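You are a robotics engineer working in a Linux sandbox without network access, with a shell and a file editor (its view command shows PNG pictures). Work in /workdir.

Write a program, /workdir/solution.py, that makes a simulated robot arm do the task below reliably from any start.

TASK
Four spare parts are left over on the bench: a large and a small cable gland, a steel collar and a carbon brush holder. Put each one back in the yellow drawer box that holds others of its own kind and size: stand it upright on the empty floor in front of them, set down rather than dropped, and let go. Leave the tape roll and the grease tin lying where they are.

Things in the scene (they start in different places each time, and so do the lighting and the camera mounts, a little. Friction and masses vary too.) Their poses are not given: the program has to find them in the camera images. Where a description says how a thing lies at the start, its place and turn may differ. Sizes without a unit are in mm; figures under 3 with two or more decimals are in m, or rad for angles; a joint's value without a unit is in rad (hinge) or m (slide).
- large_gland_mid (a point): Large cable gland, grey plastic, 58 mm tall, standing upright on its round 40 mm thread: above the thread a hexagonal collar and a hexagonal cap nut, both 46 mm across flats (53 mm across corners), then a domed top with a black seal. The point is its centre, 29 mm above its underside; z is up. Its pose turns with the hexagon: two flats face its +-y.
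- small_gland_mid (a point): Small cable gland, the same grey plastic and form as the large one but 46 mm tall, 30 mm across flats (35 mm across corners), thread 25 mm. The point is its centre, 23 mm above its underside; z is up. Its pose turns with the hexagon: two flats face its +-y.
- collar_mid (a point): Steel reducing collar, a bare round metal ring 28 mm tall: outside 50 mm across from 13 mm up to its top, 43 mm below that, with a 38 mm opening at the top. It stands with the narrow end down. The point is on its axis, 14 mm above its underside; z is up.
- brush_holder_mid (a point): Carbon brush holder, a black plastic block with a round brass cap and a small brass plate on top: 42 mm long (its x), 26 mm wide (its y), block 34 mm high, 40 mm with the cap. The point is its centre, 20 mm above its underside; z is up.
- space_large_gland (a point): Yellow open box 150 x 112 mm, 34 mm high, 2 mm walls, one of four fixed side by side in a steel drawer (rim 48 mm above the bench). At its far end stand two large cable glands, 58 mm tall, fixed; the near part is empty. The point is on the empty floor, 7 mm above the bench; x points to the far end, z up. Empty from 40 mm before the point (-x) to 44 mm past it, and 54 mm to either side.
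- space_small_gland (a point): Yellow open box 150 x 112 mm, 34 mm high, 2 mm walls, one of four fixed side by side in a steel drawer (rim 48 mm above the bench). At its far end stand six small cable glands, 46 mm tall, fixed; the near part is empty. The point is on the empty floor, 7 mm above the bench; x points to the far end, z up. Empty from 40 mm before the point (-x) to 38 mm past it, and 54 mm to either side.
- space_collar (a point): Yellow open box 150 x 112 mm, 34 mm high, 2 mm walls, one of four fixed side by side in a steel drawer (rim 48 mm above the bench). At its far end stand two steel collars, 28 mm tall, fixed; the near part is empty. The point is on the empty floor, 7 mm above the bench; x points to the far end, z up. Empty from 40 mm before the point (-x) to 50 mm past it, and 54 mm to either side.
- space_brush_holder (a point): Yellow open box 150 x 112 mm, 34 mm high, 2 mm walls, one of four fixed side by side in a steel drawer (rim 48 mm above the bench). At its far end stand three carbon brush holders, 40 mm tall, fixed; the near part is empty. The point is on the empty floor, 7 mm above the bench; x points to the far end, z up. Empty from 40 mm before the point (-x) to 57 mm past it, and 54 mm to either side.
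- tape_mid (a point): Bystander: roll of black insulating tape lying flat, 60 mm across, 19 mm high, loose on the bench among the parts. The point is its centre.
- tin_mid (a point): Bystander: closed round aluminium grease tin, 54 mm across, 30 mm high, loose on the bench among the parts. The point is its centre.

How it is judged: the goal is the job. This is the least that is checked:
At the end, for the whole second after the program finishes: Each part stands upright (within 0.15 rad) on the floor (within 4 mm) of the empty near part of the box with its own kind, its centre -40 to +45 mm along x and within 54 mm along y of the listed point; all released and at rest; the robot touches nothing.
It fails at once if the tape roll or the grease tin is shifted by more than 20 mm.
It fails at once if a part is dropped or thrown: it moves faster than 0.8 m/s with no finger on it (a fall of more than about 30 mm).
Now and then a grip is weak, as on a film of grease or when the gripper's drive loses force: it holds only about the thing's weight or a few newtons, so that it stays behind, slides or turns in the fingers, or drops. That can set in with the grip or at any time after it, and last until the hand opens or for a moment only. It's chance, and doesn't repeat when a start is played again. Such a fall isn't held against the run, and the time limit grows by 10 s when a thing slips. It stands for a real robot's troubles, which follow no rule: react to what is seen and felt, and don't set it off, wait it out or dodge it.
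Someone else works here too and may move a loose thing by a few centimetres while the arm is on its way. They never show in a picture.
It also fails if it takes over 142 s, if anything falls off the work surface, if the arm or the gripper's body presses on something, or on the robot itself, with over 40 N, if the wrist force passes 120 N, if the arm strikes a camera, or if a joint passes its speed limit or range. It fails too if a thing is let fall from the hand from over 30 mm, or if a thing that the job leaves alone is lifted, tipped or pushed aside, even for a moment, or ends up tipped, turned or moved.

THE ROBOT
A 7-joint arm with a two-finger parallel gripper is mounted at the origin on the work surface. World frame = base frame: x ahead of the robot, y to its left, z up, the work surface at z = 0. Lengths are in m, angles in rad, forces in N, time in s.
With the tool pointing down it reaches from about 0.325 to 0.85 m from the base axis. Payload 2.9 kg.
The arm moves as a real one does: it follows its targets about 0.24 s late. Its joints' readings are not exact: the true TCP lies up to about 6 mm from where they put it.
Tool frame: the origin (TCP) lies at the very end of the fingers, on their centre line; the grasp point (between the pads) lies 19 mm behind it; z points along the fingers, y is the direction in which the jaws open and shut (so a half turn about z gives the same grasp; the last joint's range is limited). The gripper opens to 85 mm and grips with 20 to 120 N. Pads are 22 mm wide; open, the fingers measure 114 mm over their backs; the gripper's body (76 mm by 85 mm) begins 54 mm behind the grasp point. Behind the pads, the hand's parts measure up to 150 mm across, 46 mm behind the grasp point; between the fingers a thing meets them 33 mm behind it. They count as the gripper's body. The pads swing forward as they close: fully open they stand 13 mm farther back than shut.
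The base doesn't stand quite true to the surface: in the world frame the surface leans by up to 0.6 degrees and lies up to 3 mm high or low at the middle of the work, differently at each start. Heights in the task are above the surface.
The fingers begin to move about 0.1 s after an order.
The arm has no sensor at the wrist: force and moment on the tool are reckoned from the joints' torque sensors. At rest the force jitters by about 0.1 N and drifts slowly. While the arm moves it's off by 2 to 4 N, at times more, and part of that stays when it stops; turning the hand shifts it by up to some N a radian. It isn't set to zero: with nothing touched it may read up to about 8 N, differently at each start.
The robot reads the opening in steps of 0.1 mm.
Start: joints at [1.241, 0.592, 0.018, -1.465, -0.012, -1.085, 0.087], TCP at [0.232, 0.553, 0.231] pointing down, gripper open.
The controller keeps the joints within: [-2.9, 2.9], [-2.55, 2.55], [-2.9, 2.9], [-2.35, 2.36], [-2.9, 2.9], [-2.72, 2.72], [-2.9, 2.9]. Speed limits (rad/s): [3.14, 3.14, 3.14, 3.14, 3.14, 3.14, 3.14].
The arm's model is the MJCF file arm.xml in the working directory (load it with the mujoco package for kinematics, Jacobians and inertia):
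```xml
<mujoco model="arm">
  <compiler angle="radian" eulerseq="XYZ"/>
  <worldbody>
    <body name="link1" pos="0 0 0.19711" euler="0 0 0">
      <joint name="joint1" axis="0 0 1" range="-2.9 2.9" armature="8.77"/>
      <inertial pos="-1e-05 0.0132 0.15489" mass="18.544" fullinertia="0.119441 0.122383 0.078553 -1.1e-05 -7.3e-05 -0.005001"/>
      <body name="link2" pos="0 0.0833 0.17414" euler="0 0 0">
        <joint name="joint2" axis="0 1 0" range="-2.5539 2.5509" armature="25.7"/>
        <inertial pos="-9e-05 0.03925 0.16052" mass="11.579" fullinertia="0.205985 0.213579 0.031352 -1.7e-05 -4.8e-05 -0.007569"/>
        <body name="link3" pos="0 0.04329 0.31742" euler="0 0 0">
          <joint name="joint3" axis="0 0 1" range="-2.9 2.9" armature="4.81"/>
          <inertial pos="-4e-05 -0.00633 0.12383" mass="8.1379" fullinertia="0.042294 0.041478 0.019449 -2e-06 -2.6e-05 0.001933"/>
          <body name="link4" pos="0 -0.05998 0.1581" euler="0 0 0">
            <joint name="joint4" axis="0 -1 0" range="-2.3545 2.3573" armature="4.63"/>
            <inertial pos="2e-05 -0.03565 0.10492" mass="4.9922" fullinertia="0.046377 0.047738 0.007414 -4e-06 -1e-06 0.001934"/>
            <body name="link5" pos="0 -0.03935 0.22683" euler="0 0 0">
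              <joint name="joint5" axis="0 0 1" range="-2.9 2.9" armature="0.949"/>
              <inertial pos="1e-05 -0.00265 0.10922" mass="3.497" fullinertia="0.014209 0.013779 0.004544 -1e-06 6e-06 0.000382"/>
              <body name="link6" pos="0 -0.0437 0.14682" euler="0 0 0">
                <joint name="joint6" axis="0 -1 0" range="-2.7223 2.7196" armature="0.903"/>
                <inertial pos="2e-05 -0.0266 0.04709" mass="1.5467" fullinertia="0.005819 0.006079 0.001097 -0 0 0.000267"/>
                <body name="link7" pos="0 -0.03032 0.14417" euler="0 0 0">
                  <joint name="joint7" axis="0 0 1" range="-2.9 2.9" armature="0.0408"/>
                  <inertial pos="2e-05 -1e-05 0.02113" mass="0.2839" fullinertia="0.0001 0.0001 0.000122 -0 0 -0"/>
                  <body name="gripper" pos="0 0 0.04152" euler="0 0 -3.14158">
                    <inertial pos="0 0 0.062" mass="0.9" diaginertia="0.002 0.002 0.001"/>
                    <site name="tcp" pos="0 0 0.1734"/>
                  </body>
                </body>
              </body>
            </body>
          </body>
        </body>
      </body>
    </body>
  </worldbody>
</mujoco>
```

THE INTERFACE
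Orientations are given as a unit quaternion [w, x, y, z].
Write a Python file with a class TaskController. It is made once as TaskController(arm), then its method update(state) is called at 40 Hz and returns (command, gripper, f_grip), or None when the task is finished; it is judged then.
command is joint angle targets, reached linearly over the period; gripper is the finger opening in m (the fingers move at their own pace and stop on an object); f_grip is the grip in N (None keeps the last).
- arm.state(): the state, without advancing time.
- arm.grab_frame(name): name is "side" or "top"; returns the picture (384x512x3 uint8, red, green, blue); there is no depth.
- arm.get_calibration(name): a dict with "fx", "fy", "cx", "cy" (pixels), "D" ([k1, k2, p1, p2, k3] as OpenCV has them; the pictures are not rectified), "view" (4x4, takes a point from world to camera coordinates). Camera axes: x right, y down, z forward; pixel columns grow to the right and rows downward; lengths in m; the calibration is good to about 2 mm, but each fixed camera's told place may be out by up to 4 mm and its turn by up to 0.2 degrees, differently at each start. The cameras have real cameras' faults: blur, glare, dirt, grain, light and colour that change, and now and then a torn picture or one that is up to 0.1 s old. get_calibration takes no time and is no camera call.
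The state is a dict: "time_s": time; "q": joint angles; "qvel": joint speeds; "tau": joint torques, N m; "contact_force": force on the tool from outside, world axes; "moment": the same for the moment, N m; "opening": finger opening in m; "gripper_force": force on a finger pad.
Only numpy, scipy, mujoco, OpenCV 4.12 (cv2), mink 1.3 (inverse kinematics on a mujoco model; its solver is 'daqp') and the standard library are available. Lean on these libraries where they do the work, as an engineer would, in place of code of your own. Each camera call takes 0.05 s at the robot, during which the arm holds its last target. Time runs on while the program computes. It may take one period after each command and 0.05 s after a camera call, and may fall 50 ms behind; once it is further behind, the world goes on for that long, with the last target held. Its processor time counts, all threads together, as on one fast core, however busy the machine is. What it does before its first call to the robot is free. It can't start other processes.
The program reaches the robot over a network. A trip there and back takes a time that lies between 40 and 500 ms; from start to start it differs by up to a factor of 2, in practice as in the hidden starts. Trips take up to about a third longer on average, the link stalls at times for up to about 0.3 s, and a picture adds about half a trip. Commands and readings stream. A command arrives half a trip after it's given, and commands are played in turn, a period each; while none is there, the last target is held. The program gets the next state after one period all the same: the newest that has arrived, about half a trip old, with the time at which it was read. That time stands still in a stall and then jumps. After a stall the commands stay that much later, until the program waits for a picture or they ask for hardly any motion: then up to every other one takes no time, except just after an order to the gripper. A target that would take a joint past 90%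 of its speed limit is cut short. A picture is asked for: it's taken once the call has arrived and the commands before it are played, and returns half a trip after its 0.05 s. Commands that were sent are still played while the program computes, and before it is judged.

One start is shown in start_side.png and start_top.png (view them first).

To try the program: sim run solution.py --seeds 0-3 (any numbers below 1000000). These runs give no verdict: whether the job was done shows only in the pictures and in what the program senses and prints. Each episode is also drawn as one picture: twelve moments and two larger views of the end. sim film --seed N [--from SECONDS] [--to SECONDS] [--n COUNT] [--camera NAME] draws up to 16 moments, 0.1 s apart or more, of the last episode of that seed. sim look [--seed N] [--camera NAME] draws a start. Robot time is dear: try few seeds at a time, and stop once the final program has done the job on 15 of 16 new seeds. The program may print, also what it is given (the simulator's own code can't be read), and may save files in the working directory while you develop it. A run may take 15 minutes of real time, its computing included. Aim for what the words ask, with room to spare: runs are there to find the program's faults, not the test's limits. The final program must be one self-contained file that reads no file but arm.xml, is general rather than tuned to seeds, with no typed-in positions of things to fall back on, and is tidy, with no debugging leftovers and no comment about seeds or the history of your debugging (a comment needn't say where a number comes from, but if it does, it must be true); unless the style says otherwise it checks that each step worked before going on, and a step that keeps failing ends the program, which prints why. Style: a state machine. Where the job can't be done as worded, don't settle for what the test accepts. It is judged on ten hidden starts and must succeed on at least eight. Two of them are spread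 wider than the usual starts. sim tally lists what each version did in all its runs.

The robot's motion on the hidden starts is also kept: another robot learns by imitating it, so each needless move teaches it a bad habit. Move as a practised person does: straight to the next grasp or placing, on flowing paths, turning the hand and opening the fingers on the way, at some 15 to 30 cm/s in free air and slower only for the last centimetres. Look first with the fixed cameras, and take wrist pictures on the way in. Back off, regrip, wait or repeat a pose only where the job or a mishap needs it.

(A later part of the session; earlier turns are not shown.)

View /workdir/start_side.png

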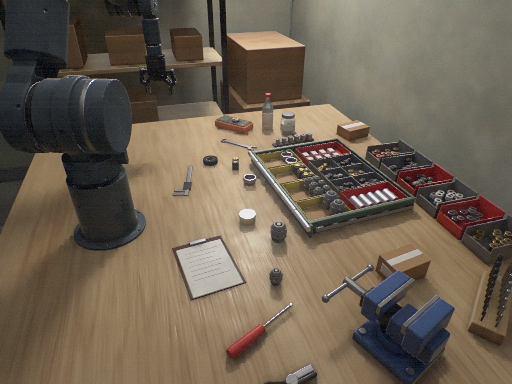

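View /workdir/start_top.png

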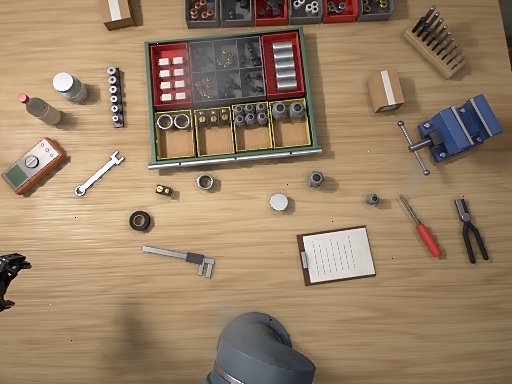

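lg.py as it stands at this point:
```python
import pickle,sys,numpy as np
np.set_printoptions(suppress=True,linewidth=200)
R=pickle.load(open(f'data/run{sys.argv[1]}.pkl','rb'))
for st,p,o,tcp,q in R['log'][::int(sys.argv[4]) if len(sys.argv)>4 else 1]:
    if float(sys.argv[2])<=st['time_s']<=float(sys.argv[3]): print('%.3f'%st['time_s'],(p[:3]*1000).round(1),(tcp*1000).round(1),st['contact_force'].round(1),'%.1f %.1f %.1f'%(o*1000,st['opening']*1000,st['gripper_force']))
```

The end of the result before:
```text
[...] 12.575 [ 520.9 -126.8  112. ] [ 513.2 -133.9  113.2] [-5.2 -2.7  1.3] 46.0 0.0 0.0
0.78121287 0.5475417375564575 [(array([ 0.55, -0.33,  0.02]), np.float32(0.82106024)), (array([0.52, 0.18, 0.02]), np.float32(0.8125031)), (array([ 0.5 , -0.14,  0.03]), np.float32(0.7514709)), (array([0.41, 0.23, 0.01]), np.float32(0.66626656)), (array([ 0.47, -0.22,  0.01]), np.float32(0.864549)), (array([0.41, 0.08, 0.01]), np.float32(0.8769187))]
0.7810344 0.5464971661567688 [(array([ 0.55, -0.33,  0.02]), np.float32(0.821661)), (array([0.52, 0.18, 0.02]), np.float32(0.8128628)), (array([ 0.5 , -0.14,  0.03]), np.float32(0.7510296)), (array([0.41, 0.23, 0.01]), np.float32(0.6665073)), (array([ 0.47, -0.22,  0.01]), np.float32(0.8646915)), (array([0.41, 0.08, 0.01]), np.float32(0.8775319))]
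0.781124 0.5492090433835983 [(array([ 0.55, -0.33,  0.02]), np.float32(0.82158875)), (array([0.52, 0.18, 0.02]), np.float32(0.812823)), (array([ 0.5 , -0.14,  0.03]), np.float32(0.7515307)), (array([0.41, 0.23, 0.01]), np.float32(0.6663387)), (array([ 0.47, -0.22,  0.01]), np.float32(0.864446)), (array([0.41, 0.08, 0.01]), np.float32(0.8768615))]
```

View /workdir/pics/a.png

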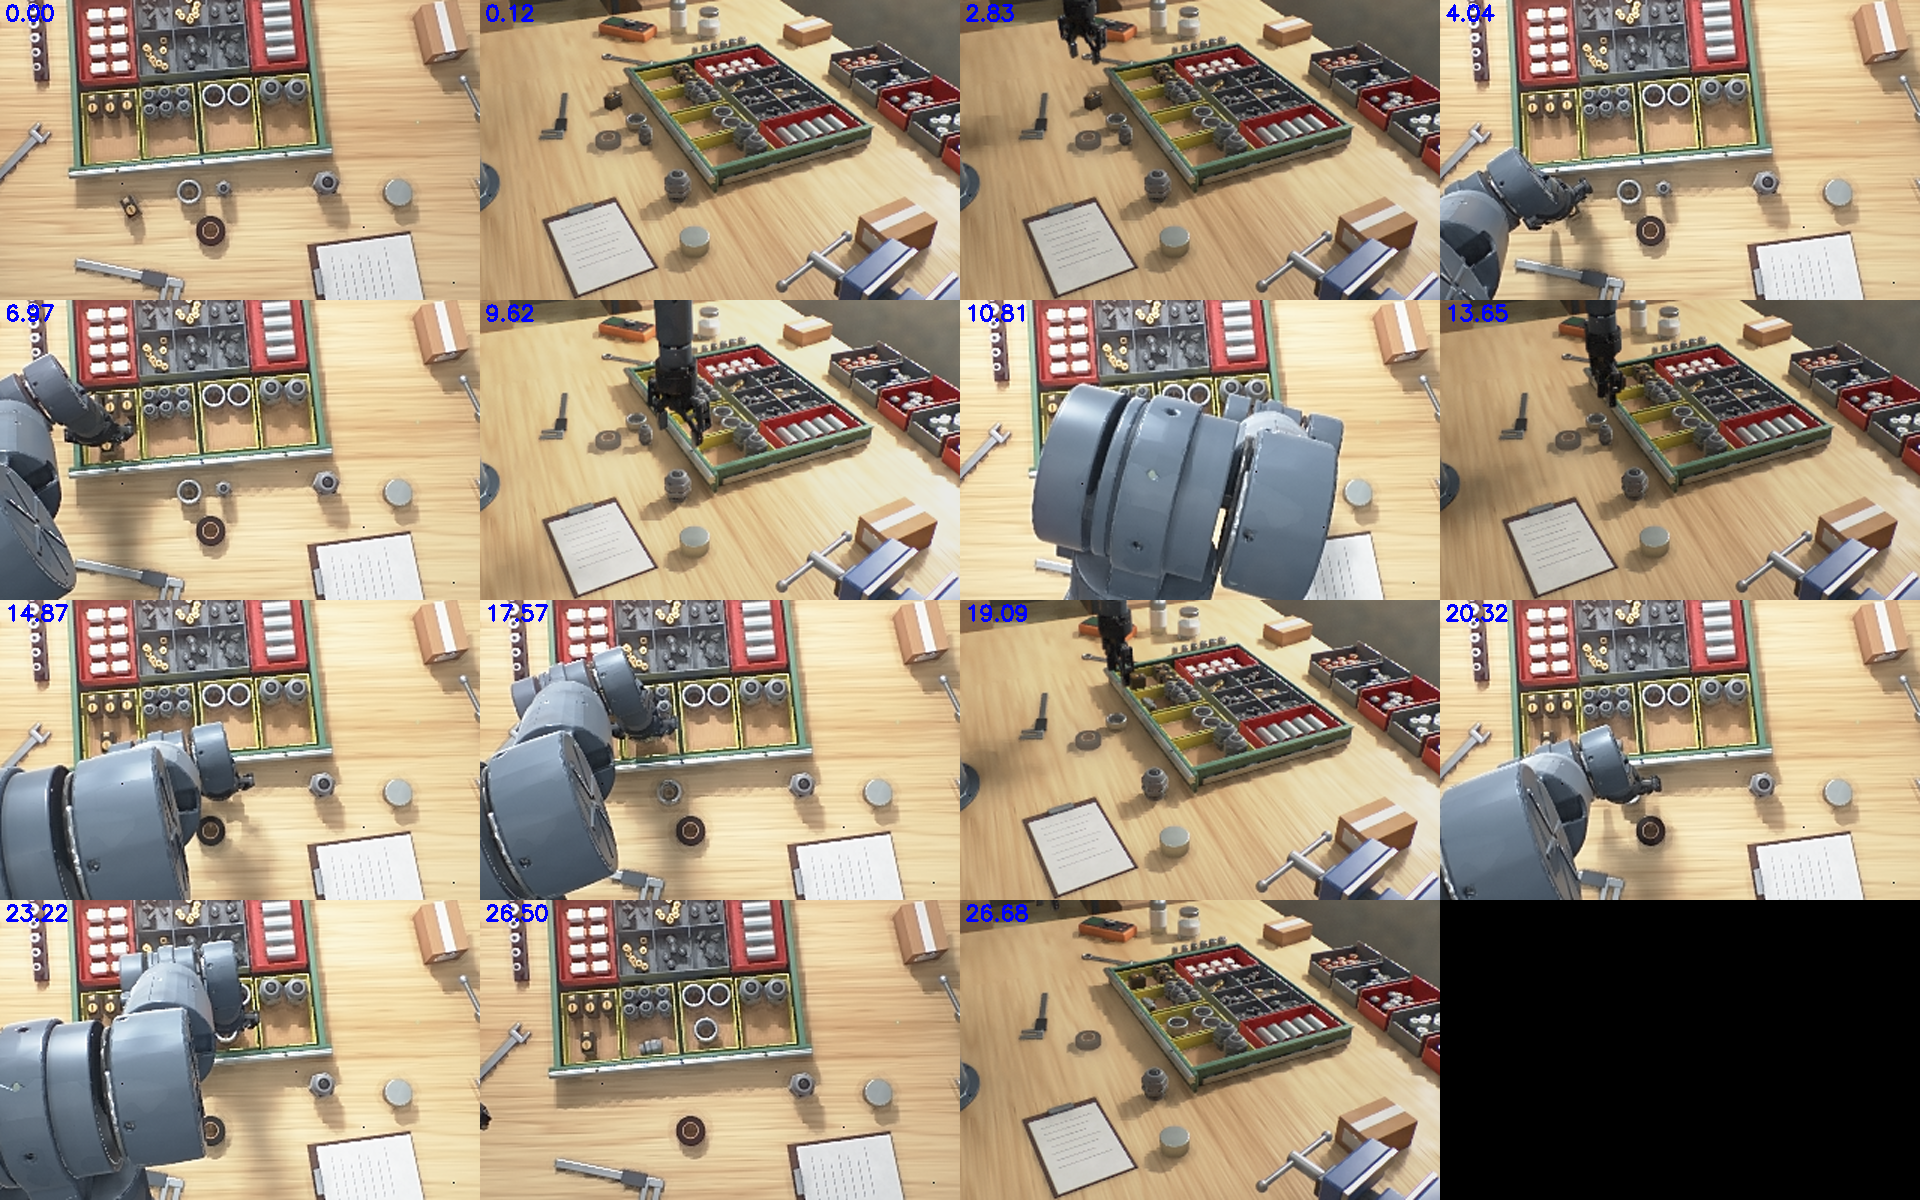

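```bash
cd /workdir; cat > idn.py <<'E'
import pickle,numpy as np,sys
from scipy.optimize import least_squares
from scipy.signal import lsim
R=pickle.load(open(f'data/run{sys.argv[1]}.pkl','rb'));L=R['log'][:-1]
t=np.array([l[0]['time_s'] for l in L]);q=np.array([l[0]['q'] for l in L]);c=np.array([l[4] for l in L])
br=[0]+[i for i in range(1,len(t)) if t[i]-t[i-1]>.09]+[len(t)]
tc=t.copy()
for a,b in zip(br,br[1:]):
    k=np.arange(b-a)*.025;tc[a:b]=k+np.median(t[a:b]-k)
T=np.arange(0,t[-1],.005)
tt=np.concatenate([np.r_[tc[a]-.025,tc[a:b]] for a,b in zip(br,br[1:])]);cc=np.vstack([np.vstack([c[max(a-1,0)],c[a:b]]) for a,b in zip(br,br[1:])])
tt=np.maximum.accumulate(tt)
for j in (0,1,3,5,6):
  for order in (1,2,3):
    def res(p):
        u=np.interp(T-p[0],tt,cc[:,j])-cc[0,j]
        den=[p[1],1] if order==1 else [p[2],p[1],1];num=[p[3],1] if order==3 else [1]
        return (np.interp(t,T,lsim((num,den),u,T)[1])+cc[0,j]-q[:,j])*1000
    r=least_squares(res,[.2,.15,.005,0.0001],diff_step=1e-2,max_nfev=20,bounds=([0,.001,1e-5,-1],[1,1,1,1]));print(j,order,r.x.round(4),'rms mrad',r.fun.std().round(2))
E
python3 idn.py 1.1274; python3 lg.py 1.1274 20.6 21.5 2;  python3 lg.py 1.1274 14.3 15.6 2; python3 lg.py 1.1274 22.9 23.7
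```

```text
0 1 [2.349e-01 1.287e-01 5.000e-03 1.000e-04] rms mrad 3.79
0 2 [2.102e-01 1.532e-01 3.500e-03 1.000e-04] rms mrad 3.79
0 3 [ 0.2098  0.153   0.0034 -0.0006] rms mrad 3.79
1 1 [2.694e-01 1.001e-01 5.000e-03 1.000e-04] rms mrad 5.41
1 2 [1.934e-01 1.720e-01 1.100e-02 1.000e-04] rms mrad 5.36
1 3 [ 0.0594  0.2194  0.0191 -0.0877] rms mrad 5.15
3 1 [2.334e-01 1.552e-01 5.000e-03 1.000e-04] rms mrad 5.23
3 2 [2.317e-01 1.568e-01 3.000e-04 1.000e-04] rms mrad 5.23
3 3 [ 0.1322  0.1759  0.     -0.0854] rms mrad 4.94
5 1 [2.300e-01 1.485e-01 5.000e-03 1.000e-04] rms mrad 5.94
5 2 [2.053e-01 1.729e-01 4.000e-03 1.000e-04] rms mrad 5.94
5 3 [ 0.015   0.2639  0.0222 -0.0999] rms mrad 5.7
6 1 [2.124e-01 1.478e-01 5.000e-03 1.000e-04] rms mrad 2.2
6 2 [1.650e-01 1.941e-01 8.300e-03 1.000e-04] rms mrad 2.12
6 3 [ 0.1039  0.2126  0.0116 -0.0427] rms mrad 2.11
20.650 [433.8 103.4   8. ] [434.3 103.6   9. ] [-4.3 -4.2  0.6] 0.0 63.5 1.1
20.700 [433.8 103.4   8. ] [434.4 103.5   8.9] [-4.7 -3.9  0.1] 0.0 56.2 0.5
20.733 [433.8 103.4   8. ] [434.3 103.5   8.8] [-4.7 -3.7 -0.3] 0.0 51.1 0.3
20.792 [433.8 103.4   9. ] [434.8 103.6   9.2] [-4.  -3.1  3.9] 0.0 46.9 40.4
20.850 [433.8 103.4  12. ] [434.8 103.6   9. ] [-6.3 -2.5 17.7] 0.0 46.9 41.6
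20.892 [433.8 103.4  17. ] [434.8 103.6   9.1] [-4.9 -2.8  9.4] 0.0 46.9 40.9
20.942 [433.8 103.4  24. ] [434.8 103.6   9. ] [-5.4 -2.7 14.2] 0.0 46.9 41.3
20.992 [433.8 103.4  32.9] [434.8 103.6   9.1] [-5.1 -2.8 11.8] 0.0 46.9 41.1
21.042 [433.8 103.4  43.9] [434.8 103.6   9.1] [-5.4 -2.9 12.7] 0.0 46.9 41.2
21.083 [433.8 103.4  56.9] [434.8 103.6   9.1] [-5.4 -2.6 12.6] 0.0 46.9 41.2
21.142 [434.1 103.2  70. ] [434.8 103.6   9.2] [-4.5 -4.5  3.7] 0.0 46.9 40.5
21.200 [436.1 101.9  81.2] [433.8 103.5  10.8] [-3.6 -3.2 -4.9] 0.0 46.9 41.2
21.242 [440.   99.4  89.9] [432.3 103.   14.8] [-4.3 -2.8 -4. ] 0.0 46.9 41.3
21.300 [445.5  95.8  96.3] [430.5 102.2  23.6] [-5.2 -2.3 -3.3] 0.0 46.9 41.3
21.342 [453.   90.8 100.6] [430.3 102.2  31.5] [-5.1 -2.5 -3. ] 0.0 46.9 41.3
21.400 [462.5  84.6 102.8] [429.9 102.   43.9] [-4.6 -2.  -1.7] 0.0 46.9 41.3
21.442 [473.6  77.3 103. ] [429.1 100.8  52.8] [-6.  -2.9 -1.8] 0.0 46.9 41.3
21.492 [485.3  69.6 103. ] [430.1  99.6  63.2] [-7.  -1.8 -1.3] 0.0 46.9 41.3
14.333 [436.2  33.2  27.2] [437.9  33.3  76.8] [-5.1 -2.4  0.2] 46.0 45.9 0.0
14.383 [436.2  33.2  23.8] [437.4  33.5  69.7] [-5.8 -2.4 -0.7] 46.0 45.9 0.0
14.433 [436.2  33.2  20.8] [437.   33.5  62.2] [-5.5 -2.2 -1.2] 46.0 45.9 0.0
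14.483 [436.2  33.2  17.8] [436.7  33.6  54.5] [-5.8 -2.4 -1.2] 46.0 45.9 0.0
14.533 [436.2  33.2  14.8] [436.3  33.7  46.9] [-5.  -2.  -1.1] 46.0 45.9 0.0
14.583 [436.2  33.2  12. ] [435.9  33.7  39.9] [-4.7 -1.9 -1.1] 46.0 45.9 0.0
14.633 [436.2  33.2  11. ] [436.3  31.9  35. ] [ -6.5 -16.9  56.1] 46.0 46.1 29.6
14.683 [436.2  33.2  11. ] [437.1  32.3  30.5] [-4.2 -3.1  1. ] 46.0 45.9 0.0
14.733 [436.2  33.2  11. ] [435.2  35.3  24.3] [-5.8  1.3 -2.5] 46.0 45.9 0.0
14.783 [436.2  33.2  11. ] [436.3  33.9  21.7] [-4.8 -0.5  8.6] 46.0 45.9 4.0
14.833 [436.2  33.2  11. ] [436.3  33.5  18.3] [-3.9 -2.7 -0.1] 0.0 45.9 0.0
15.067 [436.2  33.2  11.5] [436.2  34.2  12.2] [-5.9 -0.8  8.7] 0.0 42.2 40.4
15.117 [436.2  33.2  13.2] [436.5  33.9  12.3] [-5.8 -2.2 10.3] 0.0 41.8 39.0
15.167 [436.2  33.2  17.2] [436.6  34.   12.2] [-6.  -3.5 10. ] 0.0 41.8 39.0
15.225 [436.2  33.2  23.1] [436.7  34.   12.2] [-6.2 -3.3  9.6] 0.0 41.8 39.1
15.275 [436.2  33.2  31.1] [436.7  34.   12.2] [-6.3 -3.2  9.7] 0.0 41.8 39.1
15.317 [436.2  33.2  41. ] [436.7  34.   12.2] [-6.1 -3.2  9.5] 0.0 41.8 39.1
15.367 [436.2  33.2  52.8] [436.7  34.   12.2] [-6.1 -3.4  9.8] 0.0 41.8 39.1
15.417 [436.2  33.2  66.4] [436.7  34.   12.2] [-6.  -3.7  8.5] 0.0 41.8 39.1
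15.467 [437.   34.   78.6] [436.8  34.2  12.8] [-4.5 -2.9 -2.1] 0.0 41.6 40.4
15.525 [439.6  36.3  88.6] [435.3  34.1  16.6] [-4.4 -2.3 -2.8] 0.0 41.6 40.4
15.533 [443.6  40.1  96.2] [434.9  34.   17.5] [-4.5 -2.4 -2.9] 0.0 41.6 40.4
22.917 [559.9  20.6  13.8] [559.7  19.9  20.3] [-4.4 -1.7 -0.8] 0.0 46.9 41.3
22.942 [559.9  20.6  13.4] [559.9  19.8  19.8] [-4.3 -1.5 -0.7] 0.0 46.9 41.3
22.967 [559.9  20.6  13.1] [560.   19.8  19.4] [-4.6 -1.6 -0.7] 0.0 46.9 41.3
22.992 [559.9  20.6  12.7] [560.1  19.8  18.9] [-4.6 -1.7 -0.6] 0.0 46.9 41.3
23.025 [559.9  20.6  12.3] [560.1  19.7  18.4] [-4.9 -1.5 -0.4] 0.0 46.9 41.3
23.042 [559.9  20.6  11.9] [560.2  19.7  18.1] [-5.  -1.4 -0.5] 0.0 46.9 41.3
23.067 [559.9  20.6  11.6] [560.2  19.7  17.6] [-4.9 -1.1 -0.4] 0.0 46.9 41.3
23.100 [559.9  20.6  11.2] [560.2  19.6  17. ] [-4.9 -1.3 -0.3] 0.0 46.9 41.3
23.117 [559.9  20.6  10.8] [560.2  19.6  16.7] [-4.8 -1.5 -0.3] 0.0 46.9 41.3
23.150 [559.9  20.6  10.4] [560.2  19.6  16.1] [-5.  -1.4 -0.3] 0.0 46.9 41.3
23.175 [559.9  20.6  10. ] [560.2  19.6  15.7] [-4.8 -1.4 -0.5] 0.0 46.9 41.3
23.192 [559.9  20.6  15.5] [560.1  19.5  15.5] [-5.8  0.3 13.5] 56.9 46.9 42.5
23.217 [559.9  20.6  15.5] [561.8  18.9  15.1] [-7.2 -0.6 12.2] 56.9 46.9 42.2
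23.425 [559.9  20.6  15.5] [561.3  18.9  14.3] [-4.1 -1.6  1.5] 56.9 51.7 0.0
23.450 [559.9  20.6  16. ] [560.4  19.   13.3] [-4.1 -0.9 -0.2] 56.9 55.2 0.0
23.483 [559.9  20.6  16.5] [559.6  18.9  12.9] [-5.9 -1.5 -0.4] 56.9 56.7 0.0
23.500 [559.9  20.6  17.7] [559.9  18.9  13.2] [-6.  -1.2 -0.2] 56.9 56.9 0.0
23.525 [559.9  20.6  19.5] [560.9  18.9  14. ] [-4.3 -1.3  0.7] 56.9 56.9 0.0
23.550 [559.9  20.6  21.7] [561.7  19.   14.5] [-3.  -1.   1.5] 56.9 56.9 0.0
23.575 [559.9  20.6  24.4] [561.6  19.   14.5] [-3.3 -0.9  1.3] 56.9 56.9 0.0
23.608 [559.9  20.6  27.7] [560.6  19.   13.8] [-4.8 -1.2 -0. ] 56.9 56.9 0.0
23.633 [559.9  20.6  31.4] [560.2  19.   13.4] [-5.1 -1.3 -0.5] 56.9 56.9 0.0
23.650 [559.9  20.6  35.7] [560.2  18.9  13.3] [-4.9 -1.3 -0.5] 56.9 56.9 0.0
23.675 [559.9  20.6  40.4] [560.5  18.9  13.6] [-4.4 -1.5 -0.2] 56.9 56.9 0.0
23.692 [559.9  20.6  45.7] [560.8  18.9  13.8] [-3.8 -1.5 -0. ] 56.9 56.9 0.0
```

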